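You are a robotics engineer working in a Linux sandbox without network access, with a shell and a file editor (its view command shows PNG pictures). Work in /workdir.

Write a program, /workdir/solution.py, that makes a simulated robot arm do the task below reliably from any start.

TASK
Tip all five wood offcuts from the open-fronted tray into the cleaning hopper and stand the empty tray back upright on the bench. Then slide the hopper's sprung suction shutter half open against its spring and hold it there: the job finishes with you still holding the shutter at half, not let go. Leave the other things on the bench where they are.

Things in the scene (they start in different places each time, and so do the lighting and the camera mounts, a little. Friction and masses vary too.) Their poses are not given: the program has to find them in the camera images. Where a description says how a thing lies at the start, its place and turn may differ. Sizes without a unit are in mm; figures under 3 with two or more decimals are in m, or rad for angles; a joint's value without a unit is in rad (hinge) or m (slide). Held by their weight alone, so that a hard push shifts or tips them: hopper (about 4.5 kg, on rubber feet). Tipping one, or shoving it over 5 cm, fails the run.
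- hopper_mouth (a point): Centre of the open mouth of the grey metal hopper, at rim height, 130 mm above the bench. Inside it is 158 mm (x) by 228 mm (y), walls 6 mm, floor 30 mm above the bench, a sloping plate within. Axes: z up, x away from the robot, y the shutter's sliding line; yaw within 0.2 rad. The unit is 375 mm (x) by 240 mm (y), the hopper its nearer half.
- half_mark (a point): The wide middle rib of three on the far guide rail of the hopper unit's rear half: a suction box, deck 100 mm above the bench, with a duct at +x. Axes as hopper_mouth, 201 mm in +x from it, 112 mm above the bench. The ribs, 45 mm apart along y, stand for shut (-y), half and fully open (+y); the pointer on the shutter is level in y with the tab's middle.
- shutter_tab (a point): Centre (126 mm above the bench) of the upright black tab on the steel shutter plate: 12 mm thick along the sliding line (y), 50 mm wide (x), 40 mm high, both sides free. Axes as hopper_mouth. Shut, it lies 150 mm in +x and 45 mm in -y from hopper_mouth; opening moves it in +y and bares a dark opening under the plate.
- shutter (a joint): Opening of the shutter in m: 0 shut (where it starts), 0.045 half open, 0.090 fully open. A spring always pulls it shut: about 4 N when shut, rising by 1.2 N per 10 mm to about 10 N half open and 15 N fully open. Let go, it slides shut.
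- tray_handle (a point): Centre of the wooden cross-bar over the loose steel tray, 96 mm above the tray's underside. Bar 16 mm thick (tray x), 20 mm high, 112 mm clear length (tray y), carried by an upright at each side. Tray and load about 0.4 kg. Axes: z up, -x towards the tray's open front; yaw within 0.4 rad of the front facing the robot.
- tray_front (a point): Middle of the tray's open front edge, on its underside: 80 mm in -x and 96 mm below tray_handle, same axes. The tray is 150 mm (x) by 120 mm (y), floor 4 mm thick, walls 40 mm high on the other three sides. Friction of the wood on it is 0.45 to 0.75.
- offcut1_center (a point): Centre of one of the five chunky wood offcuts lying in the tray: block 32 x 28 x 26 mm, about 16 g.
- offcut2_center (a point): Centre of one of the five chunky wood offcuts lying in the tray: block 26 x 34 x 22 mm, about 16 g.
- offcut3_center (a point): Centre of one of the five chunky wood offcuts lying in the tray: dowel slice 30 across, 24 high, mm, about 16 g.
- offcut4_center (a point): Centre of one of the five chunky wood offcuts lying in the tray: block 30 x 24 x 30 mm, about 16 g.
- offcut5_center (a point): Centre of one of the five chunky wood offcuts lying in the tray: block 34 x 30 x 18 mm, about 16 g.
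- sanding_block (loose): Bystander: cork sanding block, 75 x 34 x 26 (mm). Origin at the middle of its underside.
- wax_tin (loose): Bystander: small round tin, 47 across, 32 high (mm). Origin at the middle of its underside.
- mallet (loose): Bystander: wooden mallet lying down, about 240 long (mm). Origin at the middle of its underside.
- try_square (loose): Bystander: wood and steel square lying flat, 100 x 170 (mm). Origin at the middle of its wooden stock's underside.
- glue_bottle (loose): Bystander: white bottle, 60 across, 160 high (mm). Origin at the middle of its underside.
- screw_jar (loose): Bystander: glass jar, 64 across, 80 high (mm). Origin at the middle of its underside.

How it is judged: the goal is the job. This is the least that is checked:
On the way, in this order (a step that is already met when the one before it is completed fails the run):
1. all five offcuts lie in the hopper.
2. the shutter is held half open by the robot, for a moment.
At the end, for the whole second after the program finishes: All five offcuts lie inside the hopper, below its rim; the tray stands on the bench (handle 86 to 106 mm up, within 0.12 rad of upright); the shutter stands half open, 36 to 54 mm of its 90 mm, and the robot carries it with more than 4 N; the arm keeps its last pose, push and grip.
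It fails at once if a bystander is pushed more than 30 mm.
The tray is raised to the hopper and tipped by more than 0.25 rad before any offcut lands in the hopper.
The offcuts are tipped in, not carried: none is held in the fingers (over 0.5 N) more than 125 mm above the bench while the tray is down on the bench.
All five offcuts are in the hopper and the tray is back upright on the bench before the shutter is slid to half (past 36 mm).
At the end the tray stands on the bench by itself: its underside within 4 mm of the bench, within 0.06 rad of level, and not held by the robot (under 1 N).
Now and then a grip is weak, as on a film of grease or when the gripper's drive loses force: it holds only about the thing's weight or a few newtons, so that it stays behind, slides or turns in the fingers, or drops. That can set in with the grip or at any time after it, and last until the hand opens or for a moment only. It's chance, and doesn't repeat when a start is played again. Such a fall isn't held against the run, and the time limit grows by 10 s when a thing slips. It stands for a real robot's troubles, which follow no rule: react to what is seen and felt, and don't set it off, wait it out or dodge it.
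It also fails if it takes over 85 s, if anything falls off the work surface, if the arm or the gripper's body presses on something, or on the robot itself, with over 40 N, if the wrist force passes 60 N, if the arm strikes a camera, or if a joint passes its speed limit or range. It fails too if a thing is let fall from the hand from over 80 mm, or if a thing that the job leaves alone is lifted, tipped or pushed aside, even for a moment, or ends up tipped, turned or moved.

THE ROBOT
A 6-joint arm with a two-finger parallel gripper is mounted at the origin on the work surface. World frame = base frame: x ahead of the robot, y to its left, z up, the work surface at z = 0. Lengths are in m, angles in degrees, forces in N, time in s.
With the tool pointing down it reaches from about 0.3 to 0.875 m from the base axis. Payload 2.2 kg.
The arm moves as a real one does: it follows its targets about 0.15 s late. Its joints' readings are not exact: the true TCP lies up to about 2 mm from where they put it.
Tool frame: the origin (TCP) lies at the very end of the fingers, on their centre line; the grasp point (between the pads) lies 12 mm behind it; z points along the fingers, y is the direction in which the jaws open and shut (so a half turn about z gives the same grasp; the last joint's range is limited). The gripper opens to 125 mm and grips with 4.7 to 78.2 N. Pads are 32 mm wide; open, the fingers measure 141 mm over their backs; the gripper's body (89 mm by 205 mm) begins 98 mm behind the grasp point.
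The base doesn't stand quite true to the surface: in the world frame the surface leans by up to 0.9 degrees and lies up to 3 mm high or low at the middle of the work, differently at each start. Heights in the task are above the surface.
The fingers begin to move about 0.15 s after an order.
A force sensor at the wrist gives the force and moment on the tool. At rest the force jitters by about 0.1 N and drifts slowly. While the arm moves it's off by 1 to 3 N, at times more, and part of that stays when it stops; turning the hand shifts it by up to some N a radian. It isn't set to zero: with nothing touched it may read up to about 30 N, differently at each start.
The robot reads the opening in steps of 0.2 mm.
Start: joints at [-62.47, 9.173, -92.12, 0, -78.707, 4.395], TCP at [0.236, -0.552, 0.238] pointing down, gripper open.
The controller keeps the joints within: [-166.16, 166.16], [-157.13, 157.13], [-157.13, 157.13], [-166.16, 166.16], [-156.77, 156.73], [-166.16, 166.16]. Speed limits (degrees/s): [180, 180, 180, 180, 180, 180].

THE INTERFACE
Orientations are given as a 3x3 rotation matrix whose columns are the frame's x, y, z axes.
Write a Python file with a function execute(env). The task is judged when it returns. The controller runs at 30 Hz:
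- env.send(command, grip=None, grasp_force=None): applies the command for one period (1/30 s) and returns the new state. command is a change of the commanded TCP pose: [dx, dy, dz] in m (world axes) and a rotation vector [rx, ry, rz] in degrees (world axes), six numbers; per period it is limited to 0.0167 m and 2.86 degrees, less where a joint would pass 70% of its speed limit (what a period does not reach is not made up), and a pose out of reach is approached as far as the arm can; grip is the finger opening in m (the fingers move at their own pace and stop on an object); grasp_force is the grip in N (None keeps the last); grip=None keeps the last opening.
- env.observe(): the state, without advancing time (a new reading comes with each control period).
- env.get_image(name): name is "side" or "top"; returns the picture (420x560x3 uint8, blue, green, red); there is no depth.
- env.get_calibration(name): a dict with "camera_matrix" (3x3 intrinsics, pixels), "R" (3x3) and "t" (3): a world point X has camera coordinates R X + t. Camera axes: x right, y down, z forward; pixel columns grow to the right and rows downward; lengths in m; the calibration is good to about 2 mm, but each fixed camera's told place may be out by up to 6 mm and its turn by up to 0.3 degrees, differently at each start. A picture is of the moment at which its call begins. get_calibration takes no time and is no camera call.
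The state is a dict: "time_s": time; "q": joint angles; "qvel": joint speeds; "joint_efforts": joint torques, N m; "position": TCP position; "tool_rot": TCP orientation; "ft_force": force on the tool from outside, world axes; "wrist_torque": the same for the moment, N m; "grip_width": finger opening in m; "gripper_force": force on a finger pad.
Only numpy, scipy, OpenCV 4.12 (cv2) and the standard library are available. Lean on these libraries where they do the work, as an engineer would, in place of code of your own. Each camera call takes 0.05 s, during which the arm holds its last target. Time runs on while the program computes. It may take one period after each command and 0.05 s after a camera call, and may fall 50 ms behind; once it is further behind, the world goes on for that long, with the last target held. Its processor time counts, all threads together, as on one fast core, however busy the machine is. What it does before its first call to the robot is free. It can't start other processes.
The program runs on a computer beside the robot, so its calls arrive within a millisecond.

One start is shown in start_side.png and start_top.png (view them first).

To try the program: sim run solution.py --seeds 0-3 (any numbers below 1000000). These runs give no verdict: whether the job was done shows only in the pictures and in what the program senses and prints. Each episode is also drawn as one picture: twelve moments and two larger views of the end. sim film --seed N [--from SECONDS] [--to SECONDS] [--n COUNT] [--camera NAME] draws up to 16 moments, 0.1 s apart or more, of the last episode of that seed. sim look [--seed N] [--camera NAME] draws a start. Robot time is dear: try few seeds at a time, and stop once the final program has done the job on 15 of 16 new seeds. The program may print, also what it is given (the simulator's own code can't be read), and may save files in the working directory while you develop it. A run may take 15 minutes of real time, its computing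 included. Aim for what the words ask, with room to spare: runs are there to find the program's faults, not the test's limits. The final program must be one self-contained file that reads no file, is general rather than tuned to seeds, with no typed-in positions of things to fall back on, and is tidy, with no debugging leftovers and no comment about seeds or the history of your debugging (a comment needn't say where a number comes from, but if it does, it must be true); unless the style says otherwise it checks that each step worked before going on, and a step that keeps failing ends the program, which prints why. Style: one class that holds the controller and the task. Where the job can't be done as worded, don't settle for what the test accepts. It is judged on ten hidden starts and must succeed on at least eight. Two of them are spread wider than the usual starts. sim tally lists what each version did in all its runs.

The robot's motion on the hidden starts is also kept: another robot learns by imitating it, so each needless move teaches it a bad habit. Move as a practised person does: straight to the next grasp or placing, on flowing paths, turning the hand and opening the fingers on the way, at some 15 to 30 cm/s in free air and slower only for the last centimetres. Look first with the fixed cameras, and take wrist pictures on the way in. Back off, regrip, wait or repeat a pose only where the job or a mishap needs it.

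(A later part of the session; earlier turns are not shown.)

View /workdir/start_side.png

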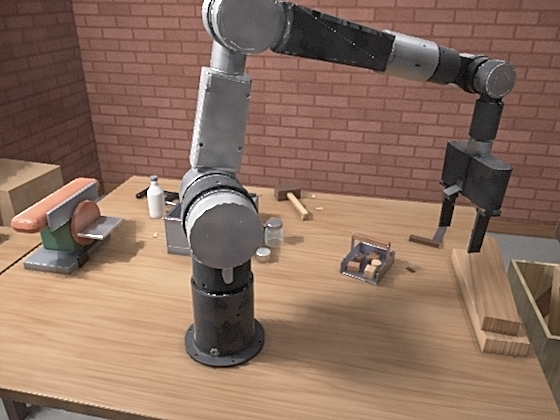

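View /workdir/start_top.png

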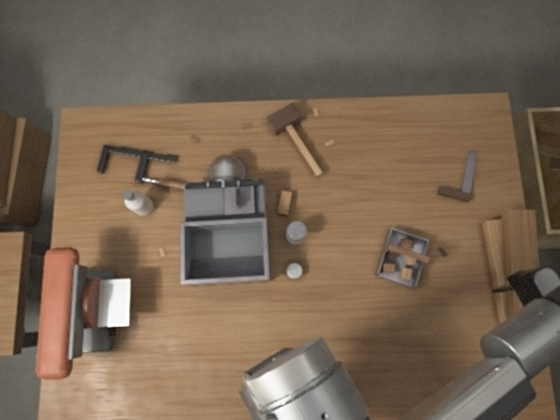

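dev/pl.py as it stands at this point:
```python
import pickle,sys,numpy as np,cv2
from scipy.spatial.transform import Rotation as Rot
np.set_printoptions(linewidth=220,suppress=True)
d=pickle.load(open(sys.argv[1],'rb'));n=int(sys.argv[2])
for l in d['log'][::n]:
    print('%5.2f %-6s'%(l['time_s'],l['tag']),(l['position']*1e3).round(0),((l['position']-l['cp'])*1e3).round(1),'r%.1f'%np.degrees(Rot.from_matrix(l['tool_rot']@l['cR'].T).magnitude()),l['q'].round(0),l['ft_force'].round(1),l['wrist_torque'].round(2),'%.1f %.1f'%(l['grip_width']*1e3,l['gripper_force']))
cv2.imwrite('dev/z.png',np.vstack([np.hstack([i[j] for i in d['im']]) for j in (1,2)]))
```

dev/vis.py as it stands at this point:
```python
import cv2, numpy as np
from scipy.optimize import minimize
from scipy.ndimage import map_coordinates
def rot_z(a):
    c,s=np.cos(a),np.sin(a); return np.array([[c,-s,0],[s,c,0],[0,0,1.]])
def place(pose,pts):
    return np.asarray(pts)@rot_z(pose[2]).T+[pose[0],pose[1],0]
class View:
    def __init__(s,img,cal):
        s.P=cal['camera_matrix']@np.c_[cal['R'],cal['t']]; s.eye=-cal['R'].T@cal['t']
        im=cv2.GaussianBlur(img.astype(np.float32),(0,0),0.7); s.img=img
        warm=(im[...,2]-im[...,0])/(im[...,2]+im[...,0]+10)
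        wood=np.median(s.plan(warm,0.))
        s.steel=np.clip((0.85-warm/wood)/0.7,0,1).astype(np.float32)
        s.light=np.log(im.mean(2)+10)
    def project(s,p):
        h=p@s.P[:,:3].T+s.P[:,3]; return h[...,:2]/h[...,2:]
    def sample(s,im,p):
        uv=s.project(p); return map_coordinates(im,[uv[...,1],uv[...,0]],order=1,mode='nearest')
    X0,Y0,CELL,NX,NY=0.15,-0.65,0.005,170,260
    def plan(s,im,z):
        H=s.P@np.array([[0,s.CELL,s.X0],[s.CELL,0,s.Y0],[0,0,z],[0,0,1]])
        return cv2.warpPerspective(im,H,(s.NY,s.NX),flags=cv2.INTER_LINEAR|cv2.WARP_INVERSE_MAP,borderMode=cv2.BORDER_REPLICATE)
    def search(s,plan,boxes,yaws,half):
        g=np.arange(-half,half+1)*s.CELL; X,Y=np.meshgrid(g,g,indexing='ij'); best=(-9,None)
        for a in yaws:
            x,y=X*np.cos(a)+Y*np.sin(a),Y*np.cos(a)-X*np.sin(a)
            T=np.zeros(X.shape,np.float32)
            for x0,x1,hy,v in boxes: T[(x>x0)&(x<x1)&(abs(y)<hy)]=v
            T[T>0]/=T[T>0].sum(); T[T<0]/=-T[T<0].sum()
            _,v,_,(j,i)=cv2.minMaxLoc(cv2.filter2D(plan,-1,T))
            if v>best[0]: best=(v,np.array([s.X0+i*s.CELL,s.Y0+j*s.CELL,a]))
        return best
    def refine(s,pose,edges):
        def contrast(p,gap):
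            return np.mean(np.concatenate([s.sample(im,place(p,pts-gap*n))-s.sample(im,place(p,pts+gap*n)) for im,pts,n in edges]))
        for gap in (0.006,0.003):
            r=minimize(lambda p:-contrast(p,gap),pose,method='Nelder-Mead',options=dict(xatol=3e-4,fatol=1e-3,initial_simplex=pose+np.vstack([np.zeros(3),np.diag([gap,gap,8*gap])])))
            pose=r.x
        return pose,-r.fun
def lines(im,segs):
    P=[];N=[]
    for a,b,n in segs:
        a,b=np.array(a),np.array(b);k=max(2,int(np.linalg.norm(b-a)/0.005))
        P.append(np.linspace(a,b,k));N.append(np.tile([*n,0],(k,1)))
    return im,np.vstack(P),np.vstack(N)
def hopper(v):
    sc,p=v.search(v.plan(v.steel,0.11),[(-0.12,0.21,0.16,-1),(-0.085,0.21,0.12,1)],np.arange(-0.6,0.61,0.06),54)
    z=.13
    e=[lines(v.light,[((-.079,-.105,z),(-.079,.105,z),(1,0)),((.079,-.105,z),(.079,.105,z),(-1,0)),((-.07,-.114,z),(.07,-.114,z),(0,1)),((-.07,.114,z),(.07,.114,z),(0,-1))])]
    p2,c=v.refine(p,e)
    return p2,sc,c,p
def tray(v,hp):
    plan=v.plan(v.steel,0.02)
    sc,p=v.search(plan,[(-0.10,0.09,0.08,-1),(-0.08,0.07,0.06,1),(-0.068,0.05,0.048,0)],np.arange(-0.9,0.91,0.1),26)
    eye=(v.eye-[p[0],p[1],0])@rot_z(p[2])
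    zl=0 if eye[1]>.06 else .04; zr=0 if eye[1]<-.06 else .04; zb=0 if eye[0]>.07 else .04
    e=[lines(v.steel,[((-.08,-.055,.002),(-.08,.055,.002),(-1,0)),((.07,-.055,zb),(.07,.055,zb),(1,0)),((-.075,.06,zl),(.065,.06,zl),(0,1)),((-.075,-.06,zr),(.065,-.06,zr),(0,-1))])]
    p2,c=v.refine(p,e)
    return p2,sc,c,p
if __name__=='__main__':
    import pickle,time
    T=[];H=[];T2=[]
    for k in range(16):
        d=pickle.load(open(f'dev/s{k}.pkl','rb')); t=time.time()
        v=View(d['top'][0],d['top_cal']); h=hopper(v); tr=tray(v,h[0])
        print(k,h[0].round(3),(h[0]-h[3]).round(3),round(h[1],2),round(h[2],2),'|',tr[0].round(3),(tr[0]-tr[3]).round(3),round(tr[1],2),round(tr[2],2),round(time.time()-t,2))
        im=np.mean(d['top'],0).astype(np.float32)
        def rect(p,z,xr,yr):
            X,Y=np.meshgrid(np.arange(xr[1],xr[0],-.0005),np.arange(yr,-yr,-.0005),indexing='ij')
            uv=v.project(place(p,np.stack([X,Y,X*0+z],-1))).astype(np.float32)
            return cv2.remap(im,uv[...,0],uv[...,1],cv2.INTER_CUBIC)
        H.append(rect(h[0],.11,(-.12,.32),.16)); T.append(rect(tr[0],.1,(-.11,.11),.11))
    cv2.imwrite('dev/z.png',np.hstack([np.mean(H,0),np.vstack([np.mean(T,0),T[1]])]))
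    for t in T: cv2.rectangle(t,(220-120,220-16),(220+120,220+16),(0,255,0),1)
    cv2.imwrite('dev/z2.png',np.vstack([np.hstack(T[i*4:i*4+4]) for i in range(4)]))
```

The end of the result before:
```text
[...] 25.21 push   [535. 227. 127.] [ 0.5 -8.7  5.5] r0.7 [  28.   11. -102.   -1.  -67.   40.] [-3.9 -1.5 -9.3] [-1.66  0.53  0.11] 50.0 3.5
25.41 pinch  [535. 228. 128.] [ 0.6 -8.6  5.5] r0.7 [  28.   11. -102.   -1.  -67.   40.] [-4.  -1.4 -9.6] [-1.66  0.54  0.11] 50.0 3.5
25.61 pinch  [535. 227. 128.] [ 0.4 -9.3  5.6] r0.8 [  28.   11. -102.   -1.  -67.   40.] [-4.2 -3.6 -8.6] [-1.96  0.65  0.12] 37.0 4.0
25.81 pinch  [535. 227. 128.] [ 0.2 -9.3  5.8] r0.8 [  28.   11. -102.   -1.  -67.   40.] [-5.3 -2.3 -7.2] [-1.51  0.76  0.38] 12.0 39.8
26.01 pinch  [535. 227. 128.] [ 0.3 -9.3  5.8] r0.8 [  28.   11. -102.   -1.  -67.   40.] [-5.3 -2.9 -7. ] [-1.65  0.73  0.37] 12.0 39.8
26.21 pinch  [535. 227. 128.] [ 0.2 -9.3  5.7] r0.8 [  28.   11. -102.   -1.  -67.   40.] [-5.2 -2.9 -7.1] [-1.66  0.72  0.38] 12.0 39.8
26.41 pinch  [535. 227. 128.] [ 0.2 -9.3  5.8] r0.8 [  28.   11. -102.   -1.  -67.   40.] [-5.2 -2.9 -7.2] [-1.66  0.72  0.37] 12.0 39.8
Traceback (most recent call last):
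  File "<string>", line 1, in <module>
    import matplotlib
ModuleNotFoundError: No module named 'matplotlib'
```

```bash
cd /workdir; cp dev/z.png dev/z2.png; python3 dev/pl.py dev/e_0.478_-0.22.pkl 10 | cut -c1-170; python3 -c "
import cv2,numpy as np
cv2.imwrite('dev/z.png',np.vstack([cv2.imread('dev/z2.png')[:,:2240],cv2.imread('dev/z.png')[:,:2240]]))"
cat > dev/kin.py <<'E'
import pickle,glob,numpy as np
from scipy.optimize import least_squares
from scipy.spatial.transform import Rotation as Rot
L=[l for f in glob.glob('dev/e_*.pkl') for l in pickle.load(open(f,'rb'))['log'][::10]]
def fk(q,p):
    q=np.radians(q);r=lambda a,v:Rot.from_rotvec(np.array(a)*v).as_matrix()
    R=r([0,0,1],q[0]);x=np.array([0,0,p[0]]);R=R@r([0,1,0],q[1]);x=x+R@[0,0,p[1]];R=R@r([0,-1,0],q[2]);x=x+R@[0,0,p[2]]
    R=R@r([0,0,1],q[3])@r([0,-1,0],q[4]);x=x+R@[0,p[4],p[3]];return x
r=least_squares(lambda p:np.concatenate([fk(l['q'],p)-l['position'] for l in L]),[.28,.47,.53,.4,0]);print(r.x,abs(r.fun).max())
E
python3 dev/kin.py
```

View /workdir/dev/z.png

```text
 0.25 rest   [ 234. -546.  229.] [-0.2  0.3 -0.5] r0.1 [-62.  10. -93.   0. -79.   4.] [ 2.9  0.3 -0.7] [ 0.02 -0.01  0.03] 125.1 0.0
 0.58 reach  [ 234. -546.  229.] [-0.1 -0.4  0. ] r0.9 [-62.  10. -93.   0. -79.   4.] [3.2 0.6 0.3] [ 0.06 -0.05  0.03] 125.1 0.0
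 0.92 reach  [ 243. -536.  237.] [-11.7 -28.    7.7] r1.1 [-61.   7. -95.  -0. -78.   7.] [ 2.3 -0.1 -0.8] [-0.07  0.05  0.01] 68.8 0.0
 1.25 reach  [ 282. -466.  238.] [-16.3 -38.6   9.2] r1.6 [ -54.    1. -101.   -0.  -77.   17.] [ 2.9 -0.6  0.7] [ 0.04 -0.01  0.03] 60.1 0.0
 1.58 reach  [ 327. -385.  239.] [-15.6 -39.6   9.7] r1.8 [ -44.   -5. -107.   -0.  -77.   30.] [ 2.1 -1.1  0.7] [ 0.04 -0.01  0.02] 60.1 0.0
 1.92 reach  [ 372. -302.  239.] [-15.7 -39.6   9.8] r1.8 [ -33.   -9. -110.   -1.  -78.   44.] [ 4.1 -1.3 -1.7] [ 0.06 -0.01  0.03] 60.1 0.0
 2.25 reach  [ 416. -220.  239.] [-15.8 -39.6   9.9] r1.8 [ -22.  -10. -111.   -1.  -78.   59.] [ 4.6 -0.   0.5] [ 0.05 -0.02  0.04] 60.1 0.0
 2.58 reach  [ 459. -138.  238.] [-17.5 -39.2   9. ] r1.7 [ -11.   -9. -110.   -1.  -78.   73.] [ 4.1 -1.  -1.9] [ 0.06 -0.02  0.03] 60.1 0.0
 2.92 reach  [502. -56. 238.] [-18.6 -39.5   8.9] r1.7 [  -0.   -4. -106.   -1.  -78.   87.] [ 3.1 -0.3 -1.3] [ 0.04 -0.03  0.03] 60.1 0.0
 3.25 reach  [546.  26. 237.] [-18.6 -39.9  14.6] r1.7 [   8.    2. -100.   -1.  -78.   99.] [ 3.9 -1.4 -0.6] [ 0.05 -0.    0.04] 60.1 0.0
 3.58 reach  [588. 103. 209.] [-11.3 -26.5  26.6] r1.4 [ 15.  10. -94.  -1. -76. 109.] [2.9 0.7 0.4] [ 0.15 -0.09  0.02] 60.1 0.0
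 3.92 reach  [605. 130. 166.] [ 2.1 -6.3 29.2] r0.9 [ 17.  15. -94.  -1. -72. 112.] [4.9 0.5 1.4] [ 0.08 -0.07  0.04] 60.1 0.0
 4.25 reach  [605. 130. 120.] [ 1.9 -6.1 26.3] r0.9 [ 17.  17. -96.  -1. -67. 112.] [ 4.  -1.1 -0.4] [ 0.05 -0.05  0.03] 60.1 0.0
 4.58 reach  [604. 130.  91.] [ 1.4 -5.6 11.3] r1.0 [ 17.  19. -97.  -1. -64. 112.] [ 3.6 -0.4 -0.5] [ 0.05 -0.02  0.04] 60.1 0.0
 4.92 settle [605. 130.  90.] [ 2.1 -5.5  9.8] r0.9 [ 17.  19. -97.  -1. -64. 112.] [ 3.3 -0.4 -0.4] [ 0.06 -0.03  0.02] 60.1 0.0
 5.25 close  [605. 130.  89.] [ 1.8 -5.6  9.4] r1.0 [ 17.  19. -97.  -1. -64. 112.] [ 3.5 -0.5 -0.3] [ 0.07 -0.03  0.02] 46.9 0.0
 5.58 close  [605. 130.  89.] [ 2.1 -5.7  9.4] r1.0 [ 17.  19. -97.  -1. -64. 112.] [ 3.4 -0.3  0.2] [ 0.07 -0.21  0.04] 15.8 44.9
 5.92 close  [605. 130.  89.] [ 2.1 -5.7  9.4] r1.0 [ 17.  19. -97.  -1. -64. 112.] [ 3.5 -0.5 -0.1] [ 0.03 -0.23  0.05] 15.8 44.9
 6.35 lift   [605. 130.  89.] [ 2.1 -5.7  0.8] r1.0 [ 17.  19. -97.  -1. -64. 112.] [ 4.8  0.  -1.9] [ 0.04 -0.53  0.05] 15.8 44.9
 6.68 lift   [605. 130. 131.] [  1.8  -5.9 -21. ] r1.0 [ 17.  16. -96.  -1. -68. 112.] [ 3.8  1.  -4.2] [ 0.05 -0.11  0.02] 15.8 44.9
 7.02 lift   [605. 130. 206.] [  2.4  -5.9 -16.7] r1.0 [ 17.  13. -91.  -1. -76. 112.] [ 4.9 -1.3 -3.2] [ 0.04 -0.03  0.02] 15.8 44.9
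 7.35 lift   [604. 128. 247.] [4.2 6.1 7.1] r4.6 [ 17.  12. -89.  -1. -80. 109.] [ 3.2  0.5 -3.9] [ 0.17 -0.04  0.02] 15.8 44.9
 7.68 lift   [591.  91. 250.] [10.9 17.  10.1] r9.9 [ 14.   9. -92.  -1. -80.  88.] [ 2.4 -0.9 -4.2] [ 0.07 -0.1   0.02] 15.8 44.9
 8.02 lift   [564.  38. 251.] [16.5 19.6 11. ] r10.1 [  9.   4. -97.  -1. -79.  59.] [ 2.1 -0.2 -2.8] [ 0.04 -0.07  0.04] 15.8 44.9
 8.35 lift   [526. -24. 252.] [20.  24.6 11.5] r10.1 [   3.   -2. -103.   -1.  -79.   28.] [ 3.4  0.6 -3.1] [ 0.09 -0.05  0.01] 15.8 44.9
 8.68 lift   [488. -91. 252.] [11.5  9.7 12. ] r5.0 [  -5.   -7. -107.   -0.  -79.   -1.] [ 1.9 -1.3 -3.1] [-0.13  0.08  0.02] 15.8 44.9
 9.02 lift   [ 478. -107.  251.] [ 2.8 -4.7 11.1] r1.2 [  -7.   -8. -108.    0.  -79.   -9.] [ 2.1  0.2 -4.5] [ 0.05 -0.01  0.01] 15.8 44.9
 9.45 tip    [ 477. -108.  249.] [ 1.8 -4.3  8.5] r1.2 [  -8.   -8. -108.    0.  -79.   -9.] [ 1.9  0.1 -3.5] [ 0.05 -0.1   0.01] 15.8 44.9
 9.78 tip    [ 476. -115.  254.] [1.1 1.  4.8] r4.1 [ -12.   -6. -106.    5.  -81.  -15.] [ 1.3  1.  -3.6] [-0.14 -0.04  0.  ] 15.8 44.9
10.12 tip    [ 477. -133.  263.] [1.1 0.5 5.2] r4.6 [ -21.   -1. -100.   14.  -86.  -24.] [ 1.2  0.9 -3.8] [-0.63 -0.05 -0.  ] 15.8 44.9
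10.45 tip    [ 478. -152.  268.] [1.4 0.4 6. ] r4.7 [-29.   6. -94.  22. -93. -32.] [ 0.8  0.  -3.5] [-1.04 -0.04 -0.03] 15.8 44.8
10.78 tip    [ 479. -172.  270.] [1.7 0.3 6.7] r4.7 [ -36.   14.  -88.   28. -100.  -38.] [ 0.9  0.8 -3.1] [-1.42 -0.05 -0.05] 15.8 45.0
11.12 tip    [ 480. -193.  268.] [ 2.  -0.8  6.8] r4.4 [ -41.   23.  -82.   34. -107.  -42.] [ 2.2  0.2 -2.9] [-1.78 -0.05 -0.04] 15.8 45.0
11.45 tip    [ 479. -205.  266.] [ 1.5 -6.8  5.7] r1.3 [ -44.   28.  -78.   37. -111.  -43.] [ 1.  -0.4 -2.8] [-2.02 -0.04 -0.03] 15.8 45.0
11.78 tip    [ 480. -203.  269.] [ 2.  -5.7  9.4] r1.0 [ -44.   28.  -78.   37. -112.  -43.] [ 1.3 -0.4 -2.6] [-1.98 -0.04 -0.03] 15.8 45.0
12.22 back   [ 480. -203.  269.] [ 1.8 -5.8  9.3] r1.0 [ -44.   28.  -78.   37. -112.  -43.] [ 1.6 -0.3 -2.4] [-1.99 -0.06 -0.05] 15.8 45.0
12.55 back   [ 479. -199.  269.] [  1.4 -17.    6.5] r5.0 [ -43.   26.  -80.   36. -110.  -43.] [ 1.8 -1.6 -2.8] [-1.99 -0.03 -0.04] 15.8 45.0
12.88 back   [ 478. -167.  275.] [  1.8 -19.3  13.1] r7.3 [-36.  13. -89.  28. -99. -37.] [ 2.8 -0.1 -2.5] [-1.38 -0.05 -0.04] 15.8 45.0
13.22 back   [ 477. -131.  268.] [ -4.9 -27.4  17.5] r7.8 [-23.  -0. -99.  16. -88. -25.] [-0.1 -0.9 -2.4] [-0.82  0.01  0.02] 15.8 45.0
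13.55 back   [501. -60. 255.] [-20.7 -36.7  15.2] r10.4 [  -4.   -5. -105.    3.  -80.   10.] [ 0.3 -0.4 -5. ] [-0.04 -0.04  0.01] 15.8 45.0
13.88 back   [543.   9. 251.] [-18.4 -30.2  10.7] r10.5 [   6.    0. -100.   -0.  -79.   44.] [ 1.9 -1.4 -3. ] [ 0.05 -0.05  0.02] 15.8 45.0
14.22 back   [576.  65. 250.] [-12.9 -27.3  10.2] r10.4 [ 11.   6. -95.  -1. -79.  74.] [ 3.3 -0.1 -3.5] [ 0.04 -0.07  0.02] 15.8 45.0
14.55 back   [596. 113. 250.] [ -5.9 -18.8  10.1] r7.0 [ 15.  10. -90.  -1. -80. 101.] [ 3.8  0.3 -3.1] [ 0.13 -0.09  0.03] 15.8 45.0
14.88 back   [603. 130. 240.] [ 0.1 -6.2 29.1] r0.9 [ 17.  12. -89.  -1. -79. 111.] [ 3.5 -0.4 -0.9] [ 0.08 -0.14  0.02] 15.8 45.0
15.22 back   [603. 129. 188.] [ 0.5 -7.  31.6] r1.0 [ 17.  14. -93.  -1. -74. 111.] [ 2.7 -0.4 -2.9] [ 0.03 -0.05  0.03] 15.8 45.0
15.55 back   [604. 129. 133.] [ 1.1 -6.8 29. ] r1.0 [ 17.  16. -96.  -1. -68. 112.] [ 4.9 -0.3 -4.4] [ 0.06 -0.05  0.03] 15.8 45.0
15.88 back   [604. 129. 101.] [ 1.  -6.9 11.3] r1.0 [ 17.  18. -97.  -1. -65. 112.] [ 3.6 -0.7 -4.1] [ 0.06 -0.04  0.02] 15.8 45.0
16.22 down   [605. 129. 100.] [ 1.6 -6.7 10.6] r1.0 [ 17.  18. -97.  -1. -65. 112.] [ 3.7 -0.7 -3. ] [ 0.04 -0.02  0.03] 15.8 45.0
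16.55 down   [604. 129.  96.] [ 1.2 -6.9 11.4] r1.0 [ 17.  18. -97.  -1. -65. 112.] [ 3.7 -0.7 -3.4] [ 0.04 -0.02  0.02] 15.8 45.0
16.88 down   [604. 129.  91.] [ 1.2 -6.8 11.5] r1.0 [ 17.  18. -98.  -1. -64. 112.] [ 3.5 -0.3 -3.6] [ 0.04 -0.03  0.04] 15.8 45.0
17.22 down   [606. 129.  90.] [ 2.9 -6.5 12.3] r1.0 [ 17.  19. -98.  -1. -64. 112.] [ 0.8 -0.5  9.6] [0.19 0.12 0.05] 15.8 45.1
17.55 open   [605. 129.  87.] [ 1.9 -6.7  9.9] r1.0 [ 17.  19. -98.  -1. -64. 112.] [ 3.1 -0.5 -1.1] [ 0.1  -0.02  0.02] 29.0 0.0
17.88 open   [604. 129.  87.] [ 1.3 -7.   9.3] r1.0 [ 17.  19. -98.  -1. -64. 112.] [ 3.8 -0.5 -0.3] [ 0.06 -0.03  0.03] 50.0 0.0
18.22 totab  [604. 129.  87.] [ 1.  -7.1  1.9] r1.0 [ 17.  19. -98.  -1. -64. 112.] [ 4.6 -0.7 -0.3] [ 0.07 -0.08  0.03] 50.0 0.0
18.55 totab  [604. 129. 131.] [  1.   -7.  -23.2] r1.0 [ 17.  16. -96.  -1. -68. 112.] [ 5.3  0.6 -0.8] [ 0.05 -0.05  0.03] 50.0 0.0
18.88 totab  [606. 120. 194.] [ 0.9 18.6  4.4] r4.7 [ 16.  13. -93.  -1. -74. 107.] [3.5 1.6 0.2] [ 0.17 -0.01  0.02] 50.0 0.0
19.22 totab  [611.  44. 202.] [-0.7 33.8 11.9] r8.8 [  9.  12. -93.  -1. -75.  82.] [ 3.3 -1.  -0.8] [0.06 0.03 0.04] 50.0 0.0
19.55 totab  [616. -49. 201.] [-1.8 33.8 11.5] r9.0 [  0.  12. -93.  -1. -74.  51.] [ 5.9  1.1 -0.6] [0.05 0.   0.02] 50.0 0.0
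19.88 totab  [ 623. -142.  201.] [-0.5 33.8 11.3] r9.0 [ -9.  15. -90.  -0. -75.  20.] [ 1.5  1.2 -0.2] [0.06 0.01 0.03] 50.0 0.0
20.22 totab  [ 629. -233.  201.] [ 0.1 20.5 10.8] r6.3 [-16.  19. -84.   0. -76. -10.] [ 2.1  0.4 -1.7] [-0.05  0.01  0.03] 50.0 0.0
20.55 totab  [ 631. -268.  198.] [ 0.9 -5.  18.5] r0.9 [-19.  22. -82.   0. -76. -21.] [ 1.4 -0.3  0.6] [0.04 0.09 0.  ] 50.0 0.0
20.88 totab  [ 631. -269.  165.] [ 1.4 -6.  26.6] r1.0 [-19.  23. -83.   0. -73. -22.] [1.8 0.8 0.5] [0.05 0.01 0.01] 50.0 0.0
21.22 totab  [ 631. -270.  134.] [ 0.8 -6.6 11.9] r0.9 [-20.  24. -85.   0. -70. -22.] [ 1.9  0.7 -0.8] [0.05 0.01 0.01] 50.0 0.0
21.55 totab  [ 631. -270.  132.] [ 1.5 -6.9 10.1] r1.0 [-20.  24. -85.   0. -70. -22.] [ 1.5  0.3 -0.2] [ 0.05  0.01 -0.  ] 50.0 0.0
21.98 push   [ 631. -270.  131.] [ 0.9 -9.6  9. ] r0.9 [-20.  24. -85.   0. -70. -22.] [ 1.8  0.1 -0.2] [ 0.05  0.01 -0.  ] 50.0 0.0
22.32 push   [ 631. -262.  131.] [  1.1 -11.3   9.2] r1.0 [-19.  24. -86.   0. -69. -21.] [ 1.3  0.5 -0.3] [ 0.05  0.01 -0.01] 50.0 0.0
22.65 push   [ 630. -251.  131.] [  1.4 -10.8   9.5] r1.0 [-18.  23. -87.   0. -69. -20.] [2.1 0.1 0.6] [0.05 0.01 0.01] 50.0 0.0
22.98 push   [ 630. -243.  131.] [  1.5 -12.9   9.4] r1.0 [-17.  23. -87.   0. -69. -19.] [ 2.7 -4.7 -2.8] [-1.13 -0.1  -0.05] 50.0 2.4
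23.32 push   [ 630. -234.  131.] [  1.5 -13.1   9.4] r1.0 [-17.  22. -88.   0. -69. -19.] [ 3.1 -5.9 -2.8] [-1.43 -0.12 -0.07] 50.0 3.0
23.65 push   [ 630. -228.  131.] [  1.4 -10.1   9.4] r1.0 [-16.  22. -88.   0. -69. -18.] [ 2.8 -6.2 -3.3] [-1.55 -0.14 -0.07] 50.0 3.3
23.98 pinch  [ 630. -228.  131.] [ 1.4 -9.8  9.4] r1.0 [-16.  22. -88.   0. -69. -18.] [ 2.7 -6.5 -3.3] [-1.56 -0.16 -0.05] 50.0 3.3
24.32 pinch  [ 630. -229.  131.] [  1.4 -10.7   9.5] r1.1 [-16.  22. -88.   0. -69. -18.] [ 2.8 -7.9 -3.7] [-1.88 -0.18 -0.16] 11.8 40.0
24.65 pinch  [ 630. -229.  131.] [  1.4 -10.7   9.5] r1.1 [-16.  22. -88.   0. -69. -18.] [ 2.7 -7.6 -4. ] [-1.94 -0.16 -0.15] 11.8 40.0
24.98 pinch  [ 630. -229.  131.] [  1.4 -10.7   9.5] r1.1 [-16.  22. -88.   0. -69. -18.] [ 2.5 -7.7 -4.2] [-1.95 -0.16 -0.15] 11.8 40.0
[ 0.33915235  0.40435428  0.54427619  0.39342676 -0.04613984] 0.008967640873825677
```

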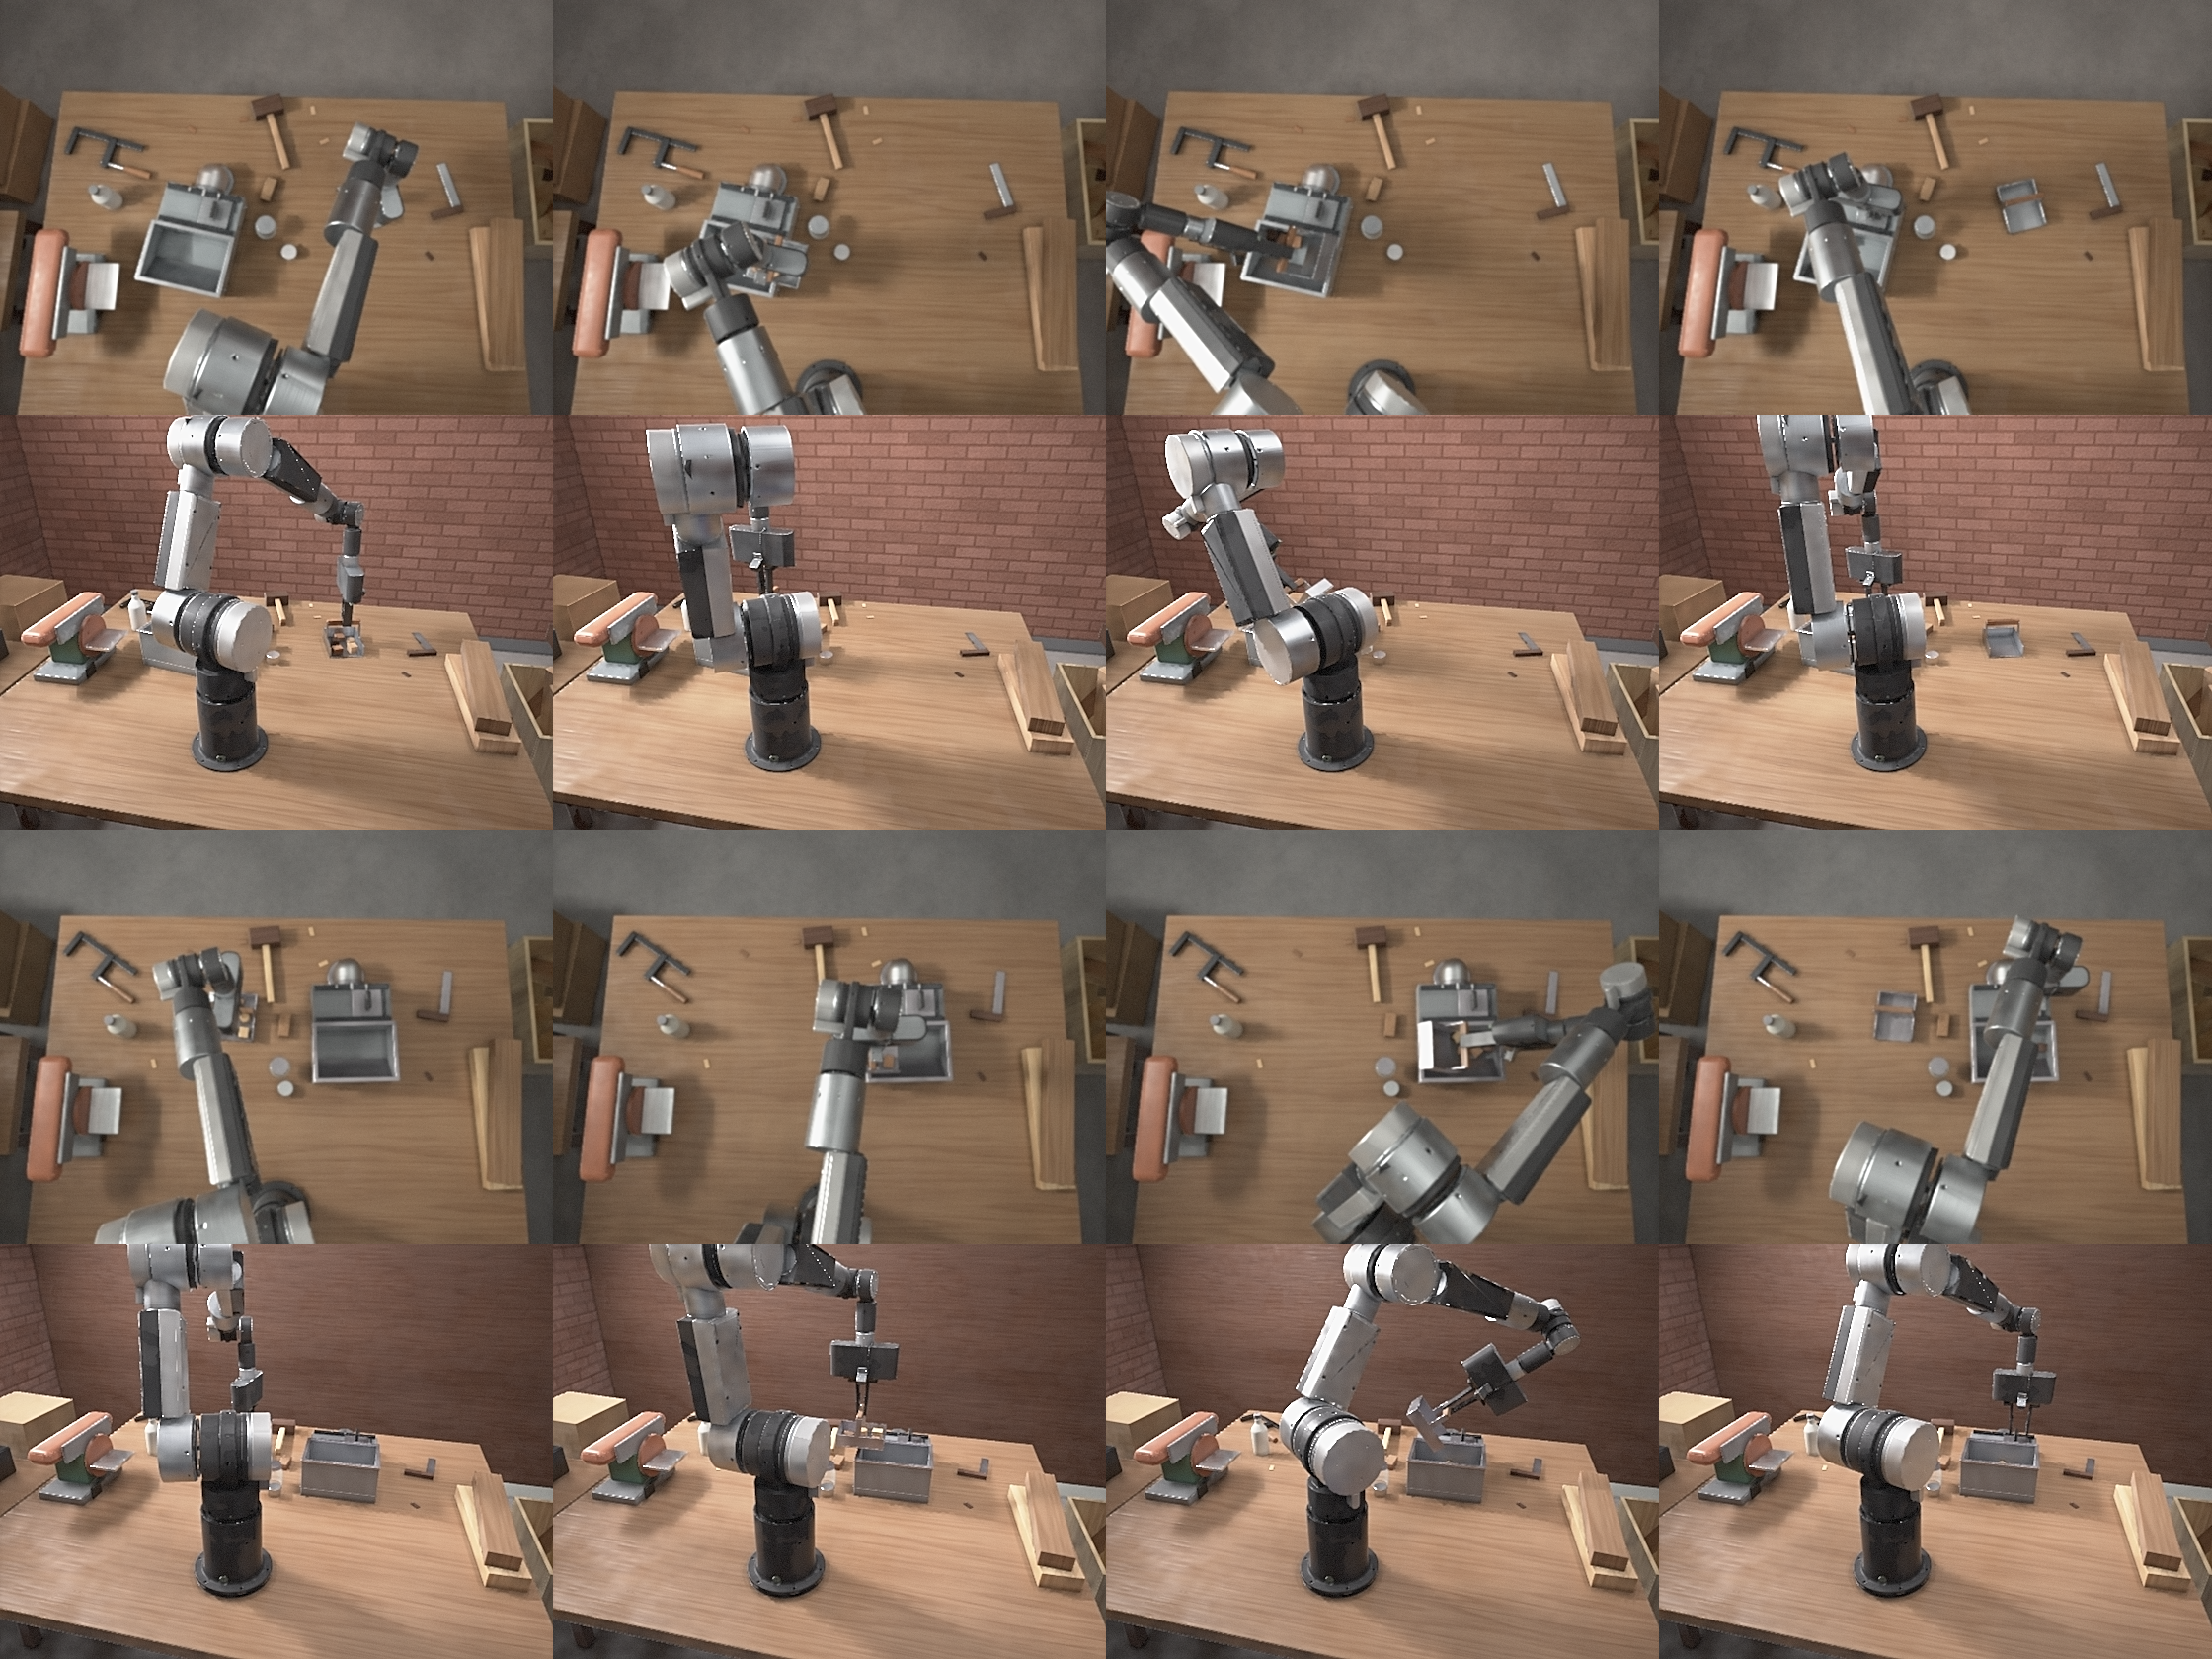

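```bash
cd /workdir; cat > solution.py <<'E'
"""Tip the tray's offcuts into the hopper, stand the tray back, hold the shutter half open."""
import cv2
import numpy as np
from scipy.ndimage import map_coordinates
from scipy.optimize import minimize
from scipy.spatial.transform import Rotation

PERIOD = 1 / 30
START_TCP = (0.236, -0.552, 0.238)
SPEED, TURN_RATE, RAMP = 0.27, 1.25, 0.45     # free air: m/s, rad/s, s to get up to speed

BAR_GRIP_Z = 0.080
LIP = np.array([-0.080, 0.0, -BAR_GRIP_Z])
CARRY_Z, POUR_Z, POUR_TILT, POUR_INSET = 0.163, 0.148, 0.92, 0.040
BAR_OPENING, BAR_FORCE = 0.060, 50.0
TAB = (0.150, -0.045, 0.120)
TAB_THICKNESS, TAB_OPENING, TAB_FORCE, HALF_OPEN = 0.012, 0.050, 30.0, 0.045
PLAN_ORIGIN, PLAN_SHAPE, CELL = (0.15, -0.65), (170, 260), 0.005
XY_YAW, HEIGHT, TILT = np.array([[1, 1, 0, 1, 0], [0, 0, 1, 0, 0], [0, 0, 0, 0, 1]])


def turn(yaw, tilt=0.0):
    return Rotation.from_euler("ZY", [yaw, -tilt]).as_matrix()


def place(pose, points):
    c, s = np.cos(pose[2]), np.sin(pose[2])
    return np.asarray(points) @ np.array([[c, s, 0], [-s, c, 0], [0, 0, 1]]) + [pose[0], pose[1], 0]


def progress(t, duration):
    ramp = min(RAMP, duration / 2)
    t = np.clip(t, 0, duration)
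    def rise(u):
        u_ramp = min(u, ramp)
        return (u_ramp - ramp / np.pi * np.sin(np.pi * u_ramp / ramp)) / 2 + u - u_ramp
    share = rise(min(t, duration - t)) / (duration - ramp)
    return share if t < duration / 2 else 1 - share


def duration_of(delta, speed=SPEED):
    cruise = max(np.linalg.norm(delta[:3]) / speed, np.hypot(delta[3], delta[4]) / TURN_RATE)
    return cruise + RAMP if cruise > RAMP else max(2 * np.sqrt(cruise * RAMP), PERIOD)


class OffcutJob:
    def __init__(self, env):
        self.env = env
        self.state = env.observe()
        cal = env.get_calibration("top")
        self.projection = cal["camera_matrix"] @ np.c_[cal["R"], cal["t"]]
        self.eye = -cal["R"].T @ cal["t"]

    def look(self):
        image = cv2.GaussianBlur(self.env.get_image("top").astype(np.float32), (0, 0), 0.7)
        blue, _, red = cv2.split(image)
        warmth = (red - blue) / (red + blue + 10)
        bench = np.median(self.plan(warmth, 0.0))
        self.steel = np.clip((0.85 - warmth / bench) / 0.7, 0, 1)
        self.light = np.log(cv2.cvtColor(image, cv2.COLOR_BGR2GRAY) + 10)

    def sample(self, image, points):
        u, v, w = (points @ self.projection[:, :3].T + self.projection[:, 3]).T
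        return map_coordinates(image, [v / w, u / w], order=1, mode="nearest")

    def plan(self, image, z):
        cells = np.array([[0, CELL, PLAN_ORIGIN[0]], [CELL, 0, PLAN_ORIGIN[1]], [0, 0, z], [0, 0, 1]])
        return cv2.warpPerspective(image, self.projection @ cells, PLAN_SHAPE[::-1],
                                   flags=cv2.INTER_LINEAR | cv2.WARP_INVERSE_MAP, borderMode=cv2.BORDER_REPLICATE)

    @staticmethod
    def search(plan, boxes, yaws):
        half = int(max(np.hypot(max(-x0, x1), y) for x0, x1, y, _ in boxes) / CELL)
        grid = np.mgrid[-half:half + 1, -half:half + 1] * CELL
        best = (-np.inf, None)
        for yaw in yaws:
            x, y = np.tensordot(turn(-yaw)[:2, :2], grid, 1)
            template = np.zeros(x.shape, np.float32)
            for x0, x1, half_width, sign in boxes:
                template[(x > x0) & (x < x1) & (abs(y) < half_width)] = sign
            template[template > 0] /= np.sum(template > 0)
            template[template < 0] /= np.sum(template < 0)
            _, score, _, (col, row) = cv2.minMaxLoc(cv2.filter2D(plan, -1, template))
            if score > best[0]:
                best = score, np.array([PLAN_ORIGIN[0] + row * CELL, PLAN_ORIGIN[1] + col * CELL, yaw])
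        return best

    def fit_edges(self, image, pose, edges):
        points = np.vstack([np.linspace(a, b, 30) for a, b, _ in edges])
        normals = np.repeat([(*n, 0) for _, _, n in edges], 30, axis=0)
        for gap in (0.006, 0.003):
            pairs = np.vstack([points + gap * normals, points - gap * normals])
            signs = np.repeat([1, -1], len(points)) / len(points)
            simplex = pose + np.vstack([np.zeros(3), np.diag([gap, gap, 8 * gap])])
            fit = minimize(lambda p: signs @ self.sample(image, place(p, pairs)), pose, method="Nelder-Mead",
                           options=dict(xatol=3e-4, fatol=1e-3, initial_simplex=simplex))
            pose = fit.x
        return pose, -fit.fun

    def find_hopper(self):
        score, pose = self.search(self.plan(self.steel, 0.11), [(-0.125, 0.205, 0.16, -1), (-0.09, 0.205, 0.12, 1)],
                                  np.arange(-0.6, 0.61, 0.06))
        x, y, z = 0.079, 0.114, 0.130
        rim = [((s * x, -0.105, z), (s * x, 0.105, z), (-s, 0)) for s in (-1, 1)]
        rim += [((-0.07, s * y, z), (0.07, s * y, z), (0, -s)) for s in (-1, 1)]
        pose, contrast = self.fit_edges(self.light, pose, rim)
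        print("hopper", pose.round(3), round(score, 2), round(contrast, 2))
        return pose

    def fit_tray(self, pose):
        eye = (self.eye - [pose[0], pose[1], 0]) @ turn(pose[2])
        z = 0.0 if eye[0] > 0.07 else 0.04
        outline = [((-0.08, -0.055, 0.002), (-0.08, 0.055, 0.002), (-1, 0)), ((0.07, -0.055, z), (0.07, 0.055, z), (1, 0))]
        for s in (-1, 1):
            z = 0.0 if s * eye[1] > 0.06 else 0.04
            outline.append(((-0.075, s * 0.06, z), (0.065, s * 0.06, z), (0, s)))
        return self.fit_edges(self.steel, pose, outline)

    def find_tray(self):
        score, pose = self.search(self.plan(self.steel, 0.02),
                                  [(-0.10, 0.09, 0.08, -1), (-0.08, 0.07, 0.06, 1), (-0.068, 0.05, 0.048, 0)],
                                  np.arange(-1.4, 1.41, 0.1))
        pose, contrast = self.fit_tray(pose)
        print("tray", pose.round(3), round(score, 2), round(contrast, 2))
        return pose

    def send(self, hand, grip=None, force=None):
        rotation = turn(*hand[3:]) @ turn(*self.hand[3:]).T
        command = np.r_[hand[:3] - self.hand[:3], Rotation.from_matrix(rotation).as_rotvec(degrees=True)]
        self.state = self.env.send(command, grip, force)
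        self.hand = np.array(hand)

    def wait(self, seconds, grip=None, force=None, until=None):
        for _ in range(round(seconds / PERIOD)):
            self.send(self.hand, grip, force)
            if until and until():
                return True
        return False

    def glide(self, strokes, pivot=np.zeros(3), grip=None, until=None):
        origin = np.r_[self.hand[:3] + turn(*self.hand[3:]) @ pivot, self.hand[3:]]
        end = max(start + duration for start, duration, _ in strokes)
        for t in np.arange(PERIOD, end + PERIOD, PERIOD):
            hand = origin + sum(delta * progress(t - start, duration) for start, duration, delta in strokes)
            hand[:3] -= turn(*hand[3:]) @ pivot
            self.send(hand, grip)
            if until and until():
                return True
        return False

    def reach(self, goal, clear_z, grip):
        top = max(clear_z, self.hand[2])
        delta = goal - self.hand
        up, across, down = HEIGHT * (top - self.hand[2]), delta * (1 - HEIGHT), HEIGHT * (goal[2] - top)
        t_up, t_across, t_down = duration_of(up), duration_of(across), duration_of(down, 0.16)
        start = max(t_up - 0.4, 0)
        self.glide([(0, t_up, up), (start, t_across, across), (max(start + t_across - (t_down - 0.55), t_up), t_down, down)], grip=grip)

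    def tray_lost(self):
        return self.state["grip_width"] < 0.010

    def run(self):
        self.look()
        hopper, tray = self.find_hopper(), self.find_tray()
        side = np.sign(hopper[1] - tray[1])
        x_axis = self.state["tool_rot"][:, 0]
        self.hand = np.r_[START_TCP, np.arctan2(x_axis[1], x_axis[0]) - side * np.pi / 2, 0]
        pour_yaw = hopper[2] - side * np.pi / 2
        grasp = np.r_[tray[:2], BAR_GRIP_Z, tray[2], 0]
        for attempt in range(3):
            self.reach(grasp, 0.13, BAR_OPENING)
            self.wait(0.8, 0.0, BAR_FORCE, lambda: self.state["gripper_force"] > 0.8 * BAR_FORCE)
            home = np.r_[place(tray, (LIP[0], 0, 0)), tray[2], 0]
            delta = np.r_[place(hopper, (0.002, -side * POUR_INSET, CARRY_Z)), pour_yaw, 0] - home
            across, t = delta * XY_YAW, duration_of(delta * XY_YAW, 0.24)
            tip = TILT * POUR_TILT + HEIGHT * (POUR_Z - CARRY_Z)
            lost = self.glide([(0, 1.1, delta * HEIGHT), (0.65, t, across), (0.65 + t - 0.35, 1.9, tip)], LIP, until=self.tray_lost)
            if lost and self.hand[2] < 0.2:
                print("left behind", self.state["time_s"])
                self.wait(0.4, BAR_OPENING)
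                continue
            break
        lost = lost or self.wait(0.5, until=self.tray_lost)
        lost = lost or self.glide([(0, 1.3, -tip), (0.7, t, -across), (0.7 + t - 0.65, 1.1, HEIGHT * (0.015 - CARRY_Z))], LIP, until=self.tray_lost)
        if lost:
            print("LOST", self.state["time_s"])
            self.wait(0.5)
            self.reach(np.r_[0.35, -side * 0.45, 0.3, self.hand[3], 0], 0.3, BAR_OPENING)
            self.wait(0.3)
            self.look()
            return
        f0 = self.state["ft_force"][2]
        self.glide([(0, 1.4, HEIGHT * -0.03)], until=lambda: self.state["ft_force"][2] - f0 > 5)
        self.send(np.r_[self.hand[:2], self.state["position"][2], self.hand[3:]], BAR_OPENING)
        print("down at", self.state["position"][2])
        self.look()
        self.wait(0.6, until=lambda: self.state["grip_width"] > 0.03)
        self.reach(np.r_[place(hopper, TAB), pour_yaw, 0], 0.19, TAB_OPENING)
        self.look()
        print(self.fit_tray(tray))
        line = turn(hopper[2])[:, 1]
        along = np.r_[line, 0, 0]
        finger = lambda: self.state["position"] @ line - self.state["grip_width"] / 2
        self.glide([(0, 1.5, along * 0.038)], until=lambda: self.state["gripper_force"] > 0.4)
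        shut = finger()
        print("tab off by", shut + 0.006 - place(hopper, TAB) @ line)
        rest = shut + TAB_THICKNESS / 2 + HALF_OPEN + 0.003 - self.hand[:3] @ line
        origin = self.hand
        for t in np.arange(PERIOD, 1.0 + PERIOD, PERIOD):
            s = progress(t + RAMP / 2, 1.0 + RAMP / 2)
            s0 = progress(RAMP / 2, 1.0 + RAMP / 2)
            self.send(origin + along * rest * (s - s0) / (1 - s0), TAB_OPENING * (1 - t), TAB_FORCE)
        self.wait(0.6)
        print("open", finger() - shut, self.state["grip_width"], self.state["gripper_force"])


def execute(env):
    OffcutJob(env).run()
E
cat > dev/wrap.py <<'E'

# ---- test wrapper
import pickle as _pk, os as _os
_execute=execute
class _Env:
    def __init__(s,env): s.e=env; s.log=[]; s.im=[]; s.t0=None; s.fault=None; s.g=None; s.f=None; s.on=False; s.done=False
    def observe(s): return s.e.observe()
    def get_calibration(s,n): return s.e.get_calibration(n)
    def get_image(s,n):
        t=s.e.observe()['time_s']; i=s.e.get_image(n); s.im.append((t,n,i,len(s.log))); return i
    def send(s,c,grip=None,grasp_force=None):
        if grip is not None: s.g=grip
        if grasp_force is not None: s.f=grasp_force
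        g,f=grip,grasp_force
        if s.fault is not None and s.t0 is not None and not s.done:
            dt=s.log[-1]['time_s']-s.t0; at,kind=s.fault
            if dt>at:
                if kind=='drop':
                    g=0.022 if dt<at+0.22 else s.g; s.done=dt>=at+0.22
                elif kind=='weak':
                    f=4.7
                    if s.g>0.02: f=s.f; s.done=True
        st=s.e.send(c,g,f); l=dict(st,cmd=np.array(c),g=s.g)
        if s.t0 is None and st['gripper_force']>20: s.t0=st['time_s']
        s.log.append(l); return st
def execute(env):
    w=_Env(env); c=env.get_calibration('top'); key='%05d'%(abs(int(c['t'].sum()*1e6))%100000)
    w.fault=FAULT(int(key))
    print('key',key,'fault',w.fault)
    try: _execute(w)
    finally:
        n=len(w.im); w.get_image('top'); w.get_image('side')
        k=0
        while _os.path.exists(f'/workdir/dev/L/{key}_{k}.pkl'): k+=1
        _pk.dump(dict(log=w.log,im=w.im,cal=c,side=env.get_calibration('side'),fault=w.fault),open(f'/workdir/dev/L/{key}_{k}.pkl','wb'))
        W=np.array([(l['time_s'],l['grip_width'],l['gripper_force'],l['g'] if l['g'] is not None else 1) for l in w.log]).reshape(-1,4)
        closed=np.convolve(W[:,3]<0.005,np.ones(20))[:len(W)]>19.5
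        odd=closed&((W[:,2]<25)|(W[:,1]>0.0165))
        if odd.any(): print('ODD GRIP',W[odd][[0,-1]].round(4).tolist(),odd.sum())
        print('log',f'{key}_{k}')
E
mkdir -p dev/L; cat > dev/go.sh <<'E'
#!/bin/bash
# usage: go.sh seeds [fault expr]
cd /workdir; (cat solution.py dev/wrap.py; echo "FAULT=lambda k: ${2:-None}") > dev/t.py; sim run dev/t.py --seeds $1 | grep -v "printed:\|drawn, pic" | sed 's/  peaks (.*): /    /'
E
chmod +x dev/go.sh; dev/go.sh 1,2,4-9
```

```text
seed 1: ran (21.12 s, 0.11 s of it while the program computed)
    {'wrist_N': 11.02, 'joint_speed': 0.65}
    key 91110 fault None
    hopper [ 0.491 -0.18   0.177] 0.9 0.18
    tray [ 0.619  0.231 -0.43 ] 0.64 0.46
    down at 0.08151128584892474
    (array([ 0.61344703,  0.23380645, -0.43115255]), np.float64(0.4930818469608008))
    tab off by -0.004623912218680859
    open 0.043687320771729876 0.011819999999999999 30.005414485931396
    log 91110_0
seed 2: ran (20.24 s, 0.09 s of it while the program computed)
    {'wrist_N': 12.32, 'joint_speed': 0.43}
    key 82890 fault None
    hopper [ 0.462  0.268 -0.175] 0.82 0.32
    tray [ 0.57  -0.319 -0.86 ] 0.54 0.44
    down at 0.08108770936643557
    (array([ 0.56981319, -0.31851423, -0.86175152]), np.float64(0.47147273072235596))
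    tab off by -0.004876389652844426
    open 0.04317750042814339 0.012017 29.80297476053238
    log 82890_0
seed 4: ran (20.56 s, 0.07 s of it while the program computed)
    {'wrist_N': 15.4, 'joint_speed': 0.58}
    key 88806 fault None
    hopper [ 0.4    0.232 -0.179] 0.87 0.25
    tray [ 0.516 -0.297 -0.099] 0.61 0.48
    down at 0.08124713811154542
    (array([ 0.51100157, -0.29608365, -0.09975352]), np.float64(0.5002361299780508))
    tab off by -0.003500529650374895
    open 0.043386011469236485 0.012017 29.94711935520172
    log 88806_0
seed 5: ran (21.52 s, 0.1 s of it while the program computed)
    {'wrist_N': 10.43, 'joint_speed': 0.64}
    key 57392 fault None
    hopper [ 0.371 -0.274 -0.085] 0.88 0.2
    tray [ 0.591  0.17  -0.388] 0.58 0.46
    down at 0.0810324204277738
    (array([ 0.5915872 ,  0.16986849, -0.40148652]), np.float64(0.4979014164777861))
    tab off by 0.0018257660150972077
    open 0.04412403756839539 0.012017 29.998732209205627
    log 57392_0
seed 6: ran (19.75 s, 0.13 s of it while the program computed)
    {'wrist_N': 12.7, 'joint_speed': 0.64}
    key 46709 fault None
    hopper [ 0.406  0.216 -0.051] 0.86 0.24
    tray [ 0.598 -0.195  0.018] 0.49 0.39
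    down at 0.08102050165935092
    (array([ 0.59915837, -0.19587102,  0.02581116]), np.float64(0.43621877529658376))
    tab off by 0.0021845978895477236
    open 0.0438167959300759 0.011819999999999999 29.974457323551178
    log 46709_0
seed 7: ran (21.43 s, 0.12 s of it while the program computed)
    {'wrist_N': 10.4, 'joint_speed': 0.58}
    key 99990 fault None
    hopper [ 0.377 -0.276 -0.112] 0.87 0.2
    tray [0.532 0.209 0.086] 0.58 0.42
    down at 0.08180093347910972
    (array([0.5323132 , 0.21026594, 0.07611101]), np.float64(0.4530728814347337))
    tab off by -0.0030880562366199515
    open 0.0440342220470451 0.012017 29.999975860118866
    log 99990_0
seed 8: ran (21.52 s, 0.11 s of it while the program computed)
    {'wrist_N': 12.4, 'joint_speed': 0.53}
    key 79368 fault None
    hopper [0.419 0.22  0.102] 0.87 0.3
    tray [ 0.555 -0.36  -0.082] 0.62 0.49
    down at 0.08108158109312229
    (array([ 0.5536087 , -0.36014933, -0.08828241]), np.float64(0.5338377980379543))
    tab off by 0.0014352484792039266
    open 0.04328841825241894 0.012017 29.92965191602707
    log 79368_0
seed 9: ran (23.04 s, 0.09 s of it while the program computed)
    {'wrist_N': 11.97, 'joint_speed': 0.5}
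    key 25568 fault None
    hopper [ 0.457 -0.32   0.114] 0.82 0.23
    tray [0.522 0.282 0.055] 0.58 0.5
    down at 0.08102837376692704
    (array([0.52673127, 0.28262067, 0.04882077]), np.float64(0.5477488403063034))
    tab off by -0.0004501039995483125
    open 0.0439386478806727 0.011819999999999999 29.990566670894623
    log 25568_0
8 run
```

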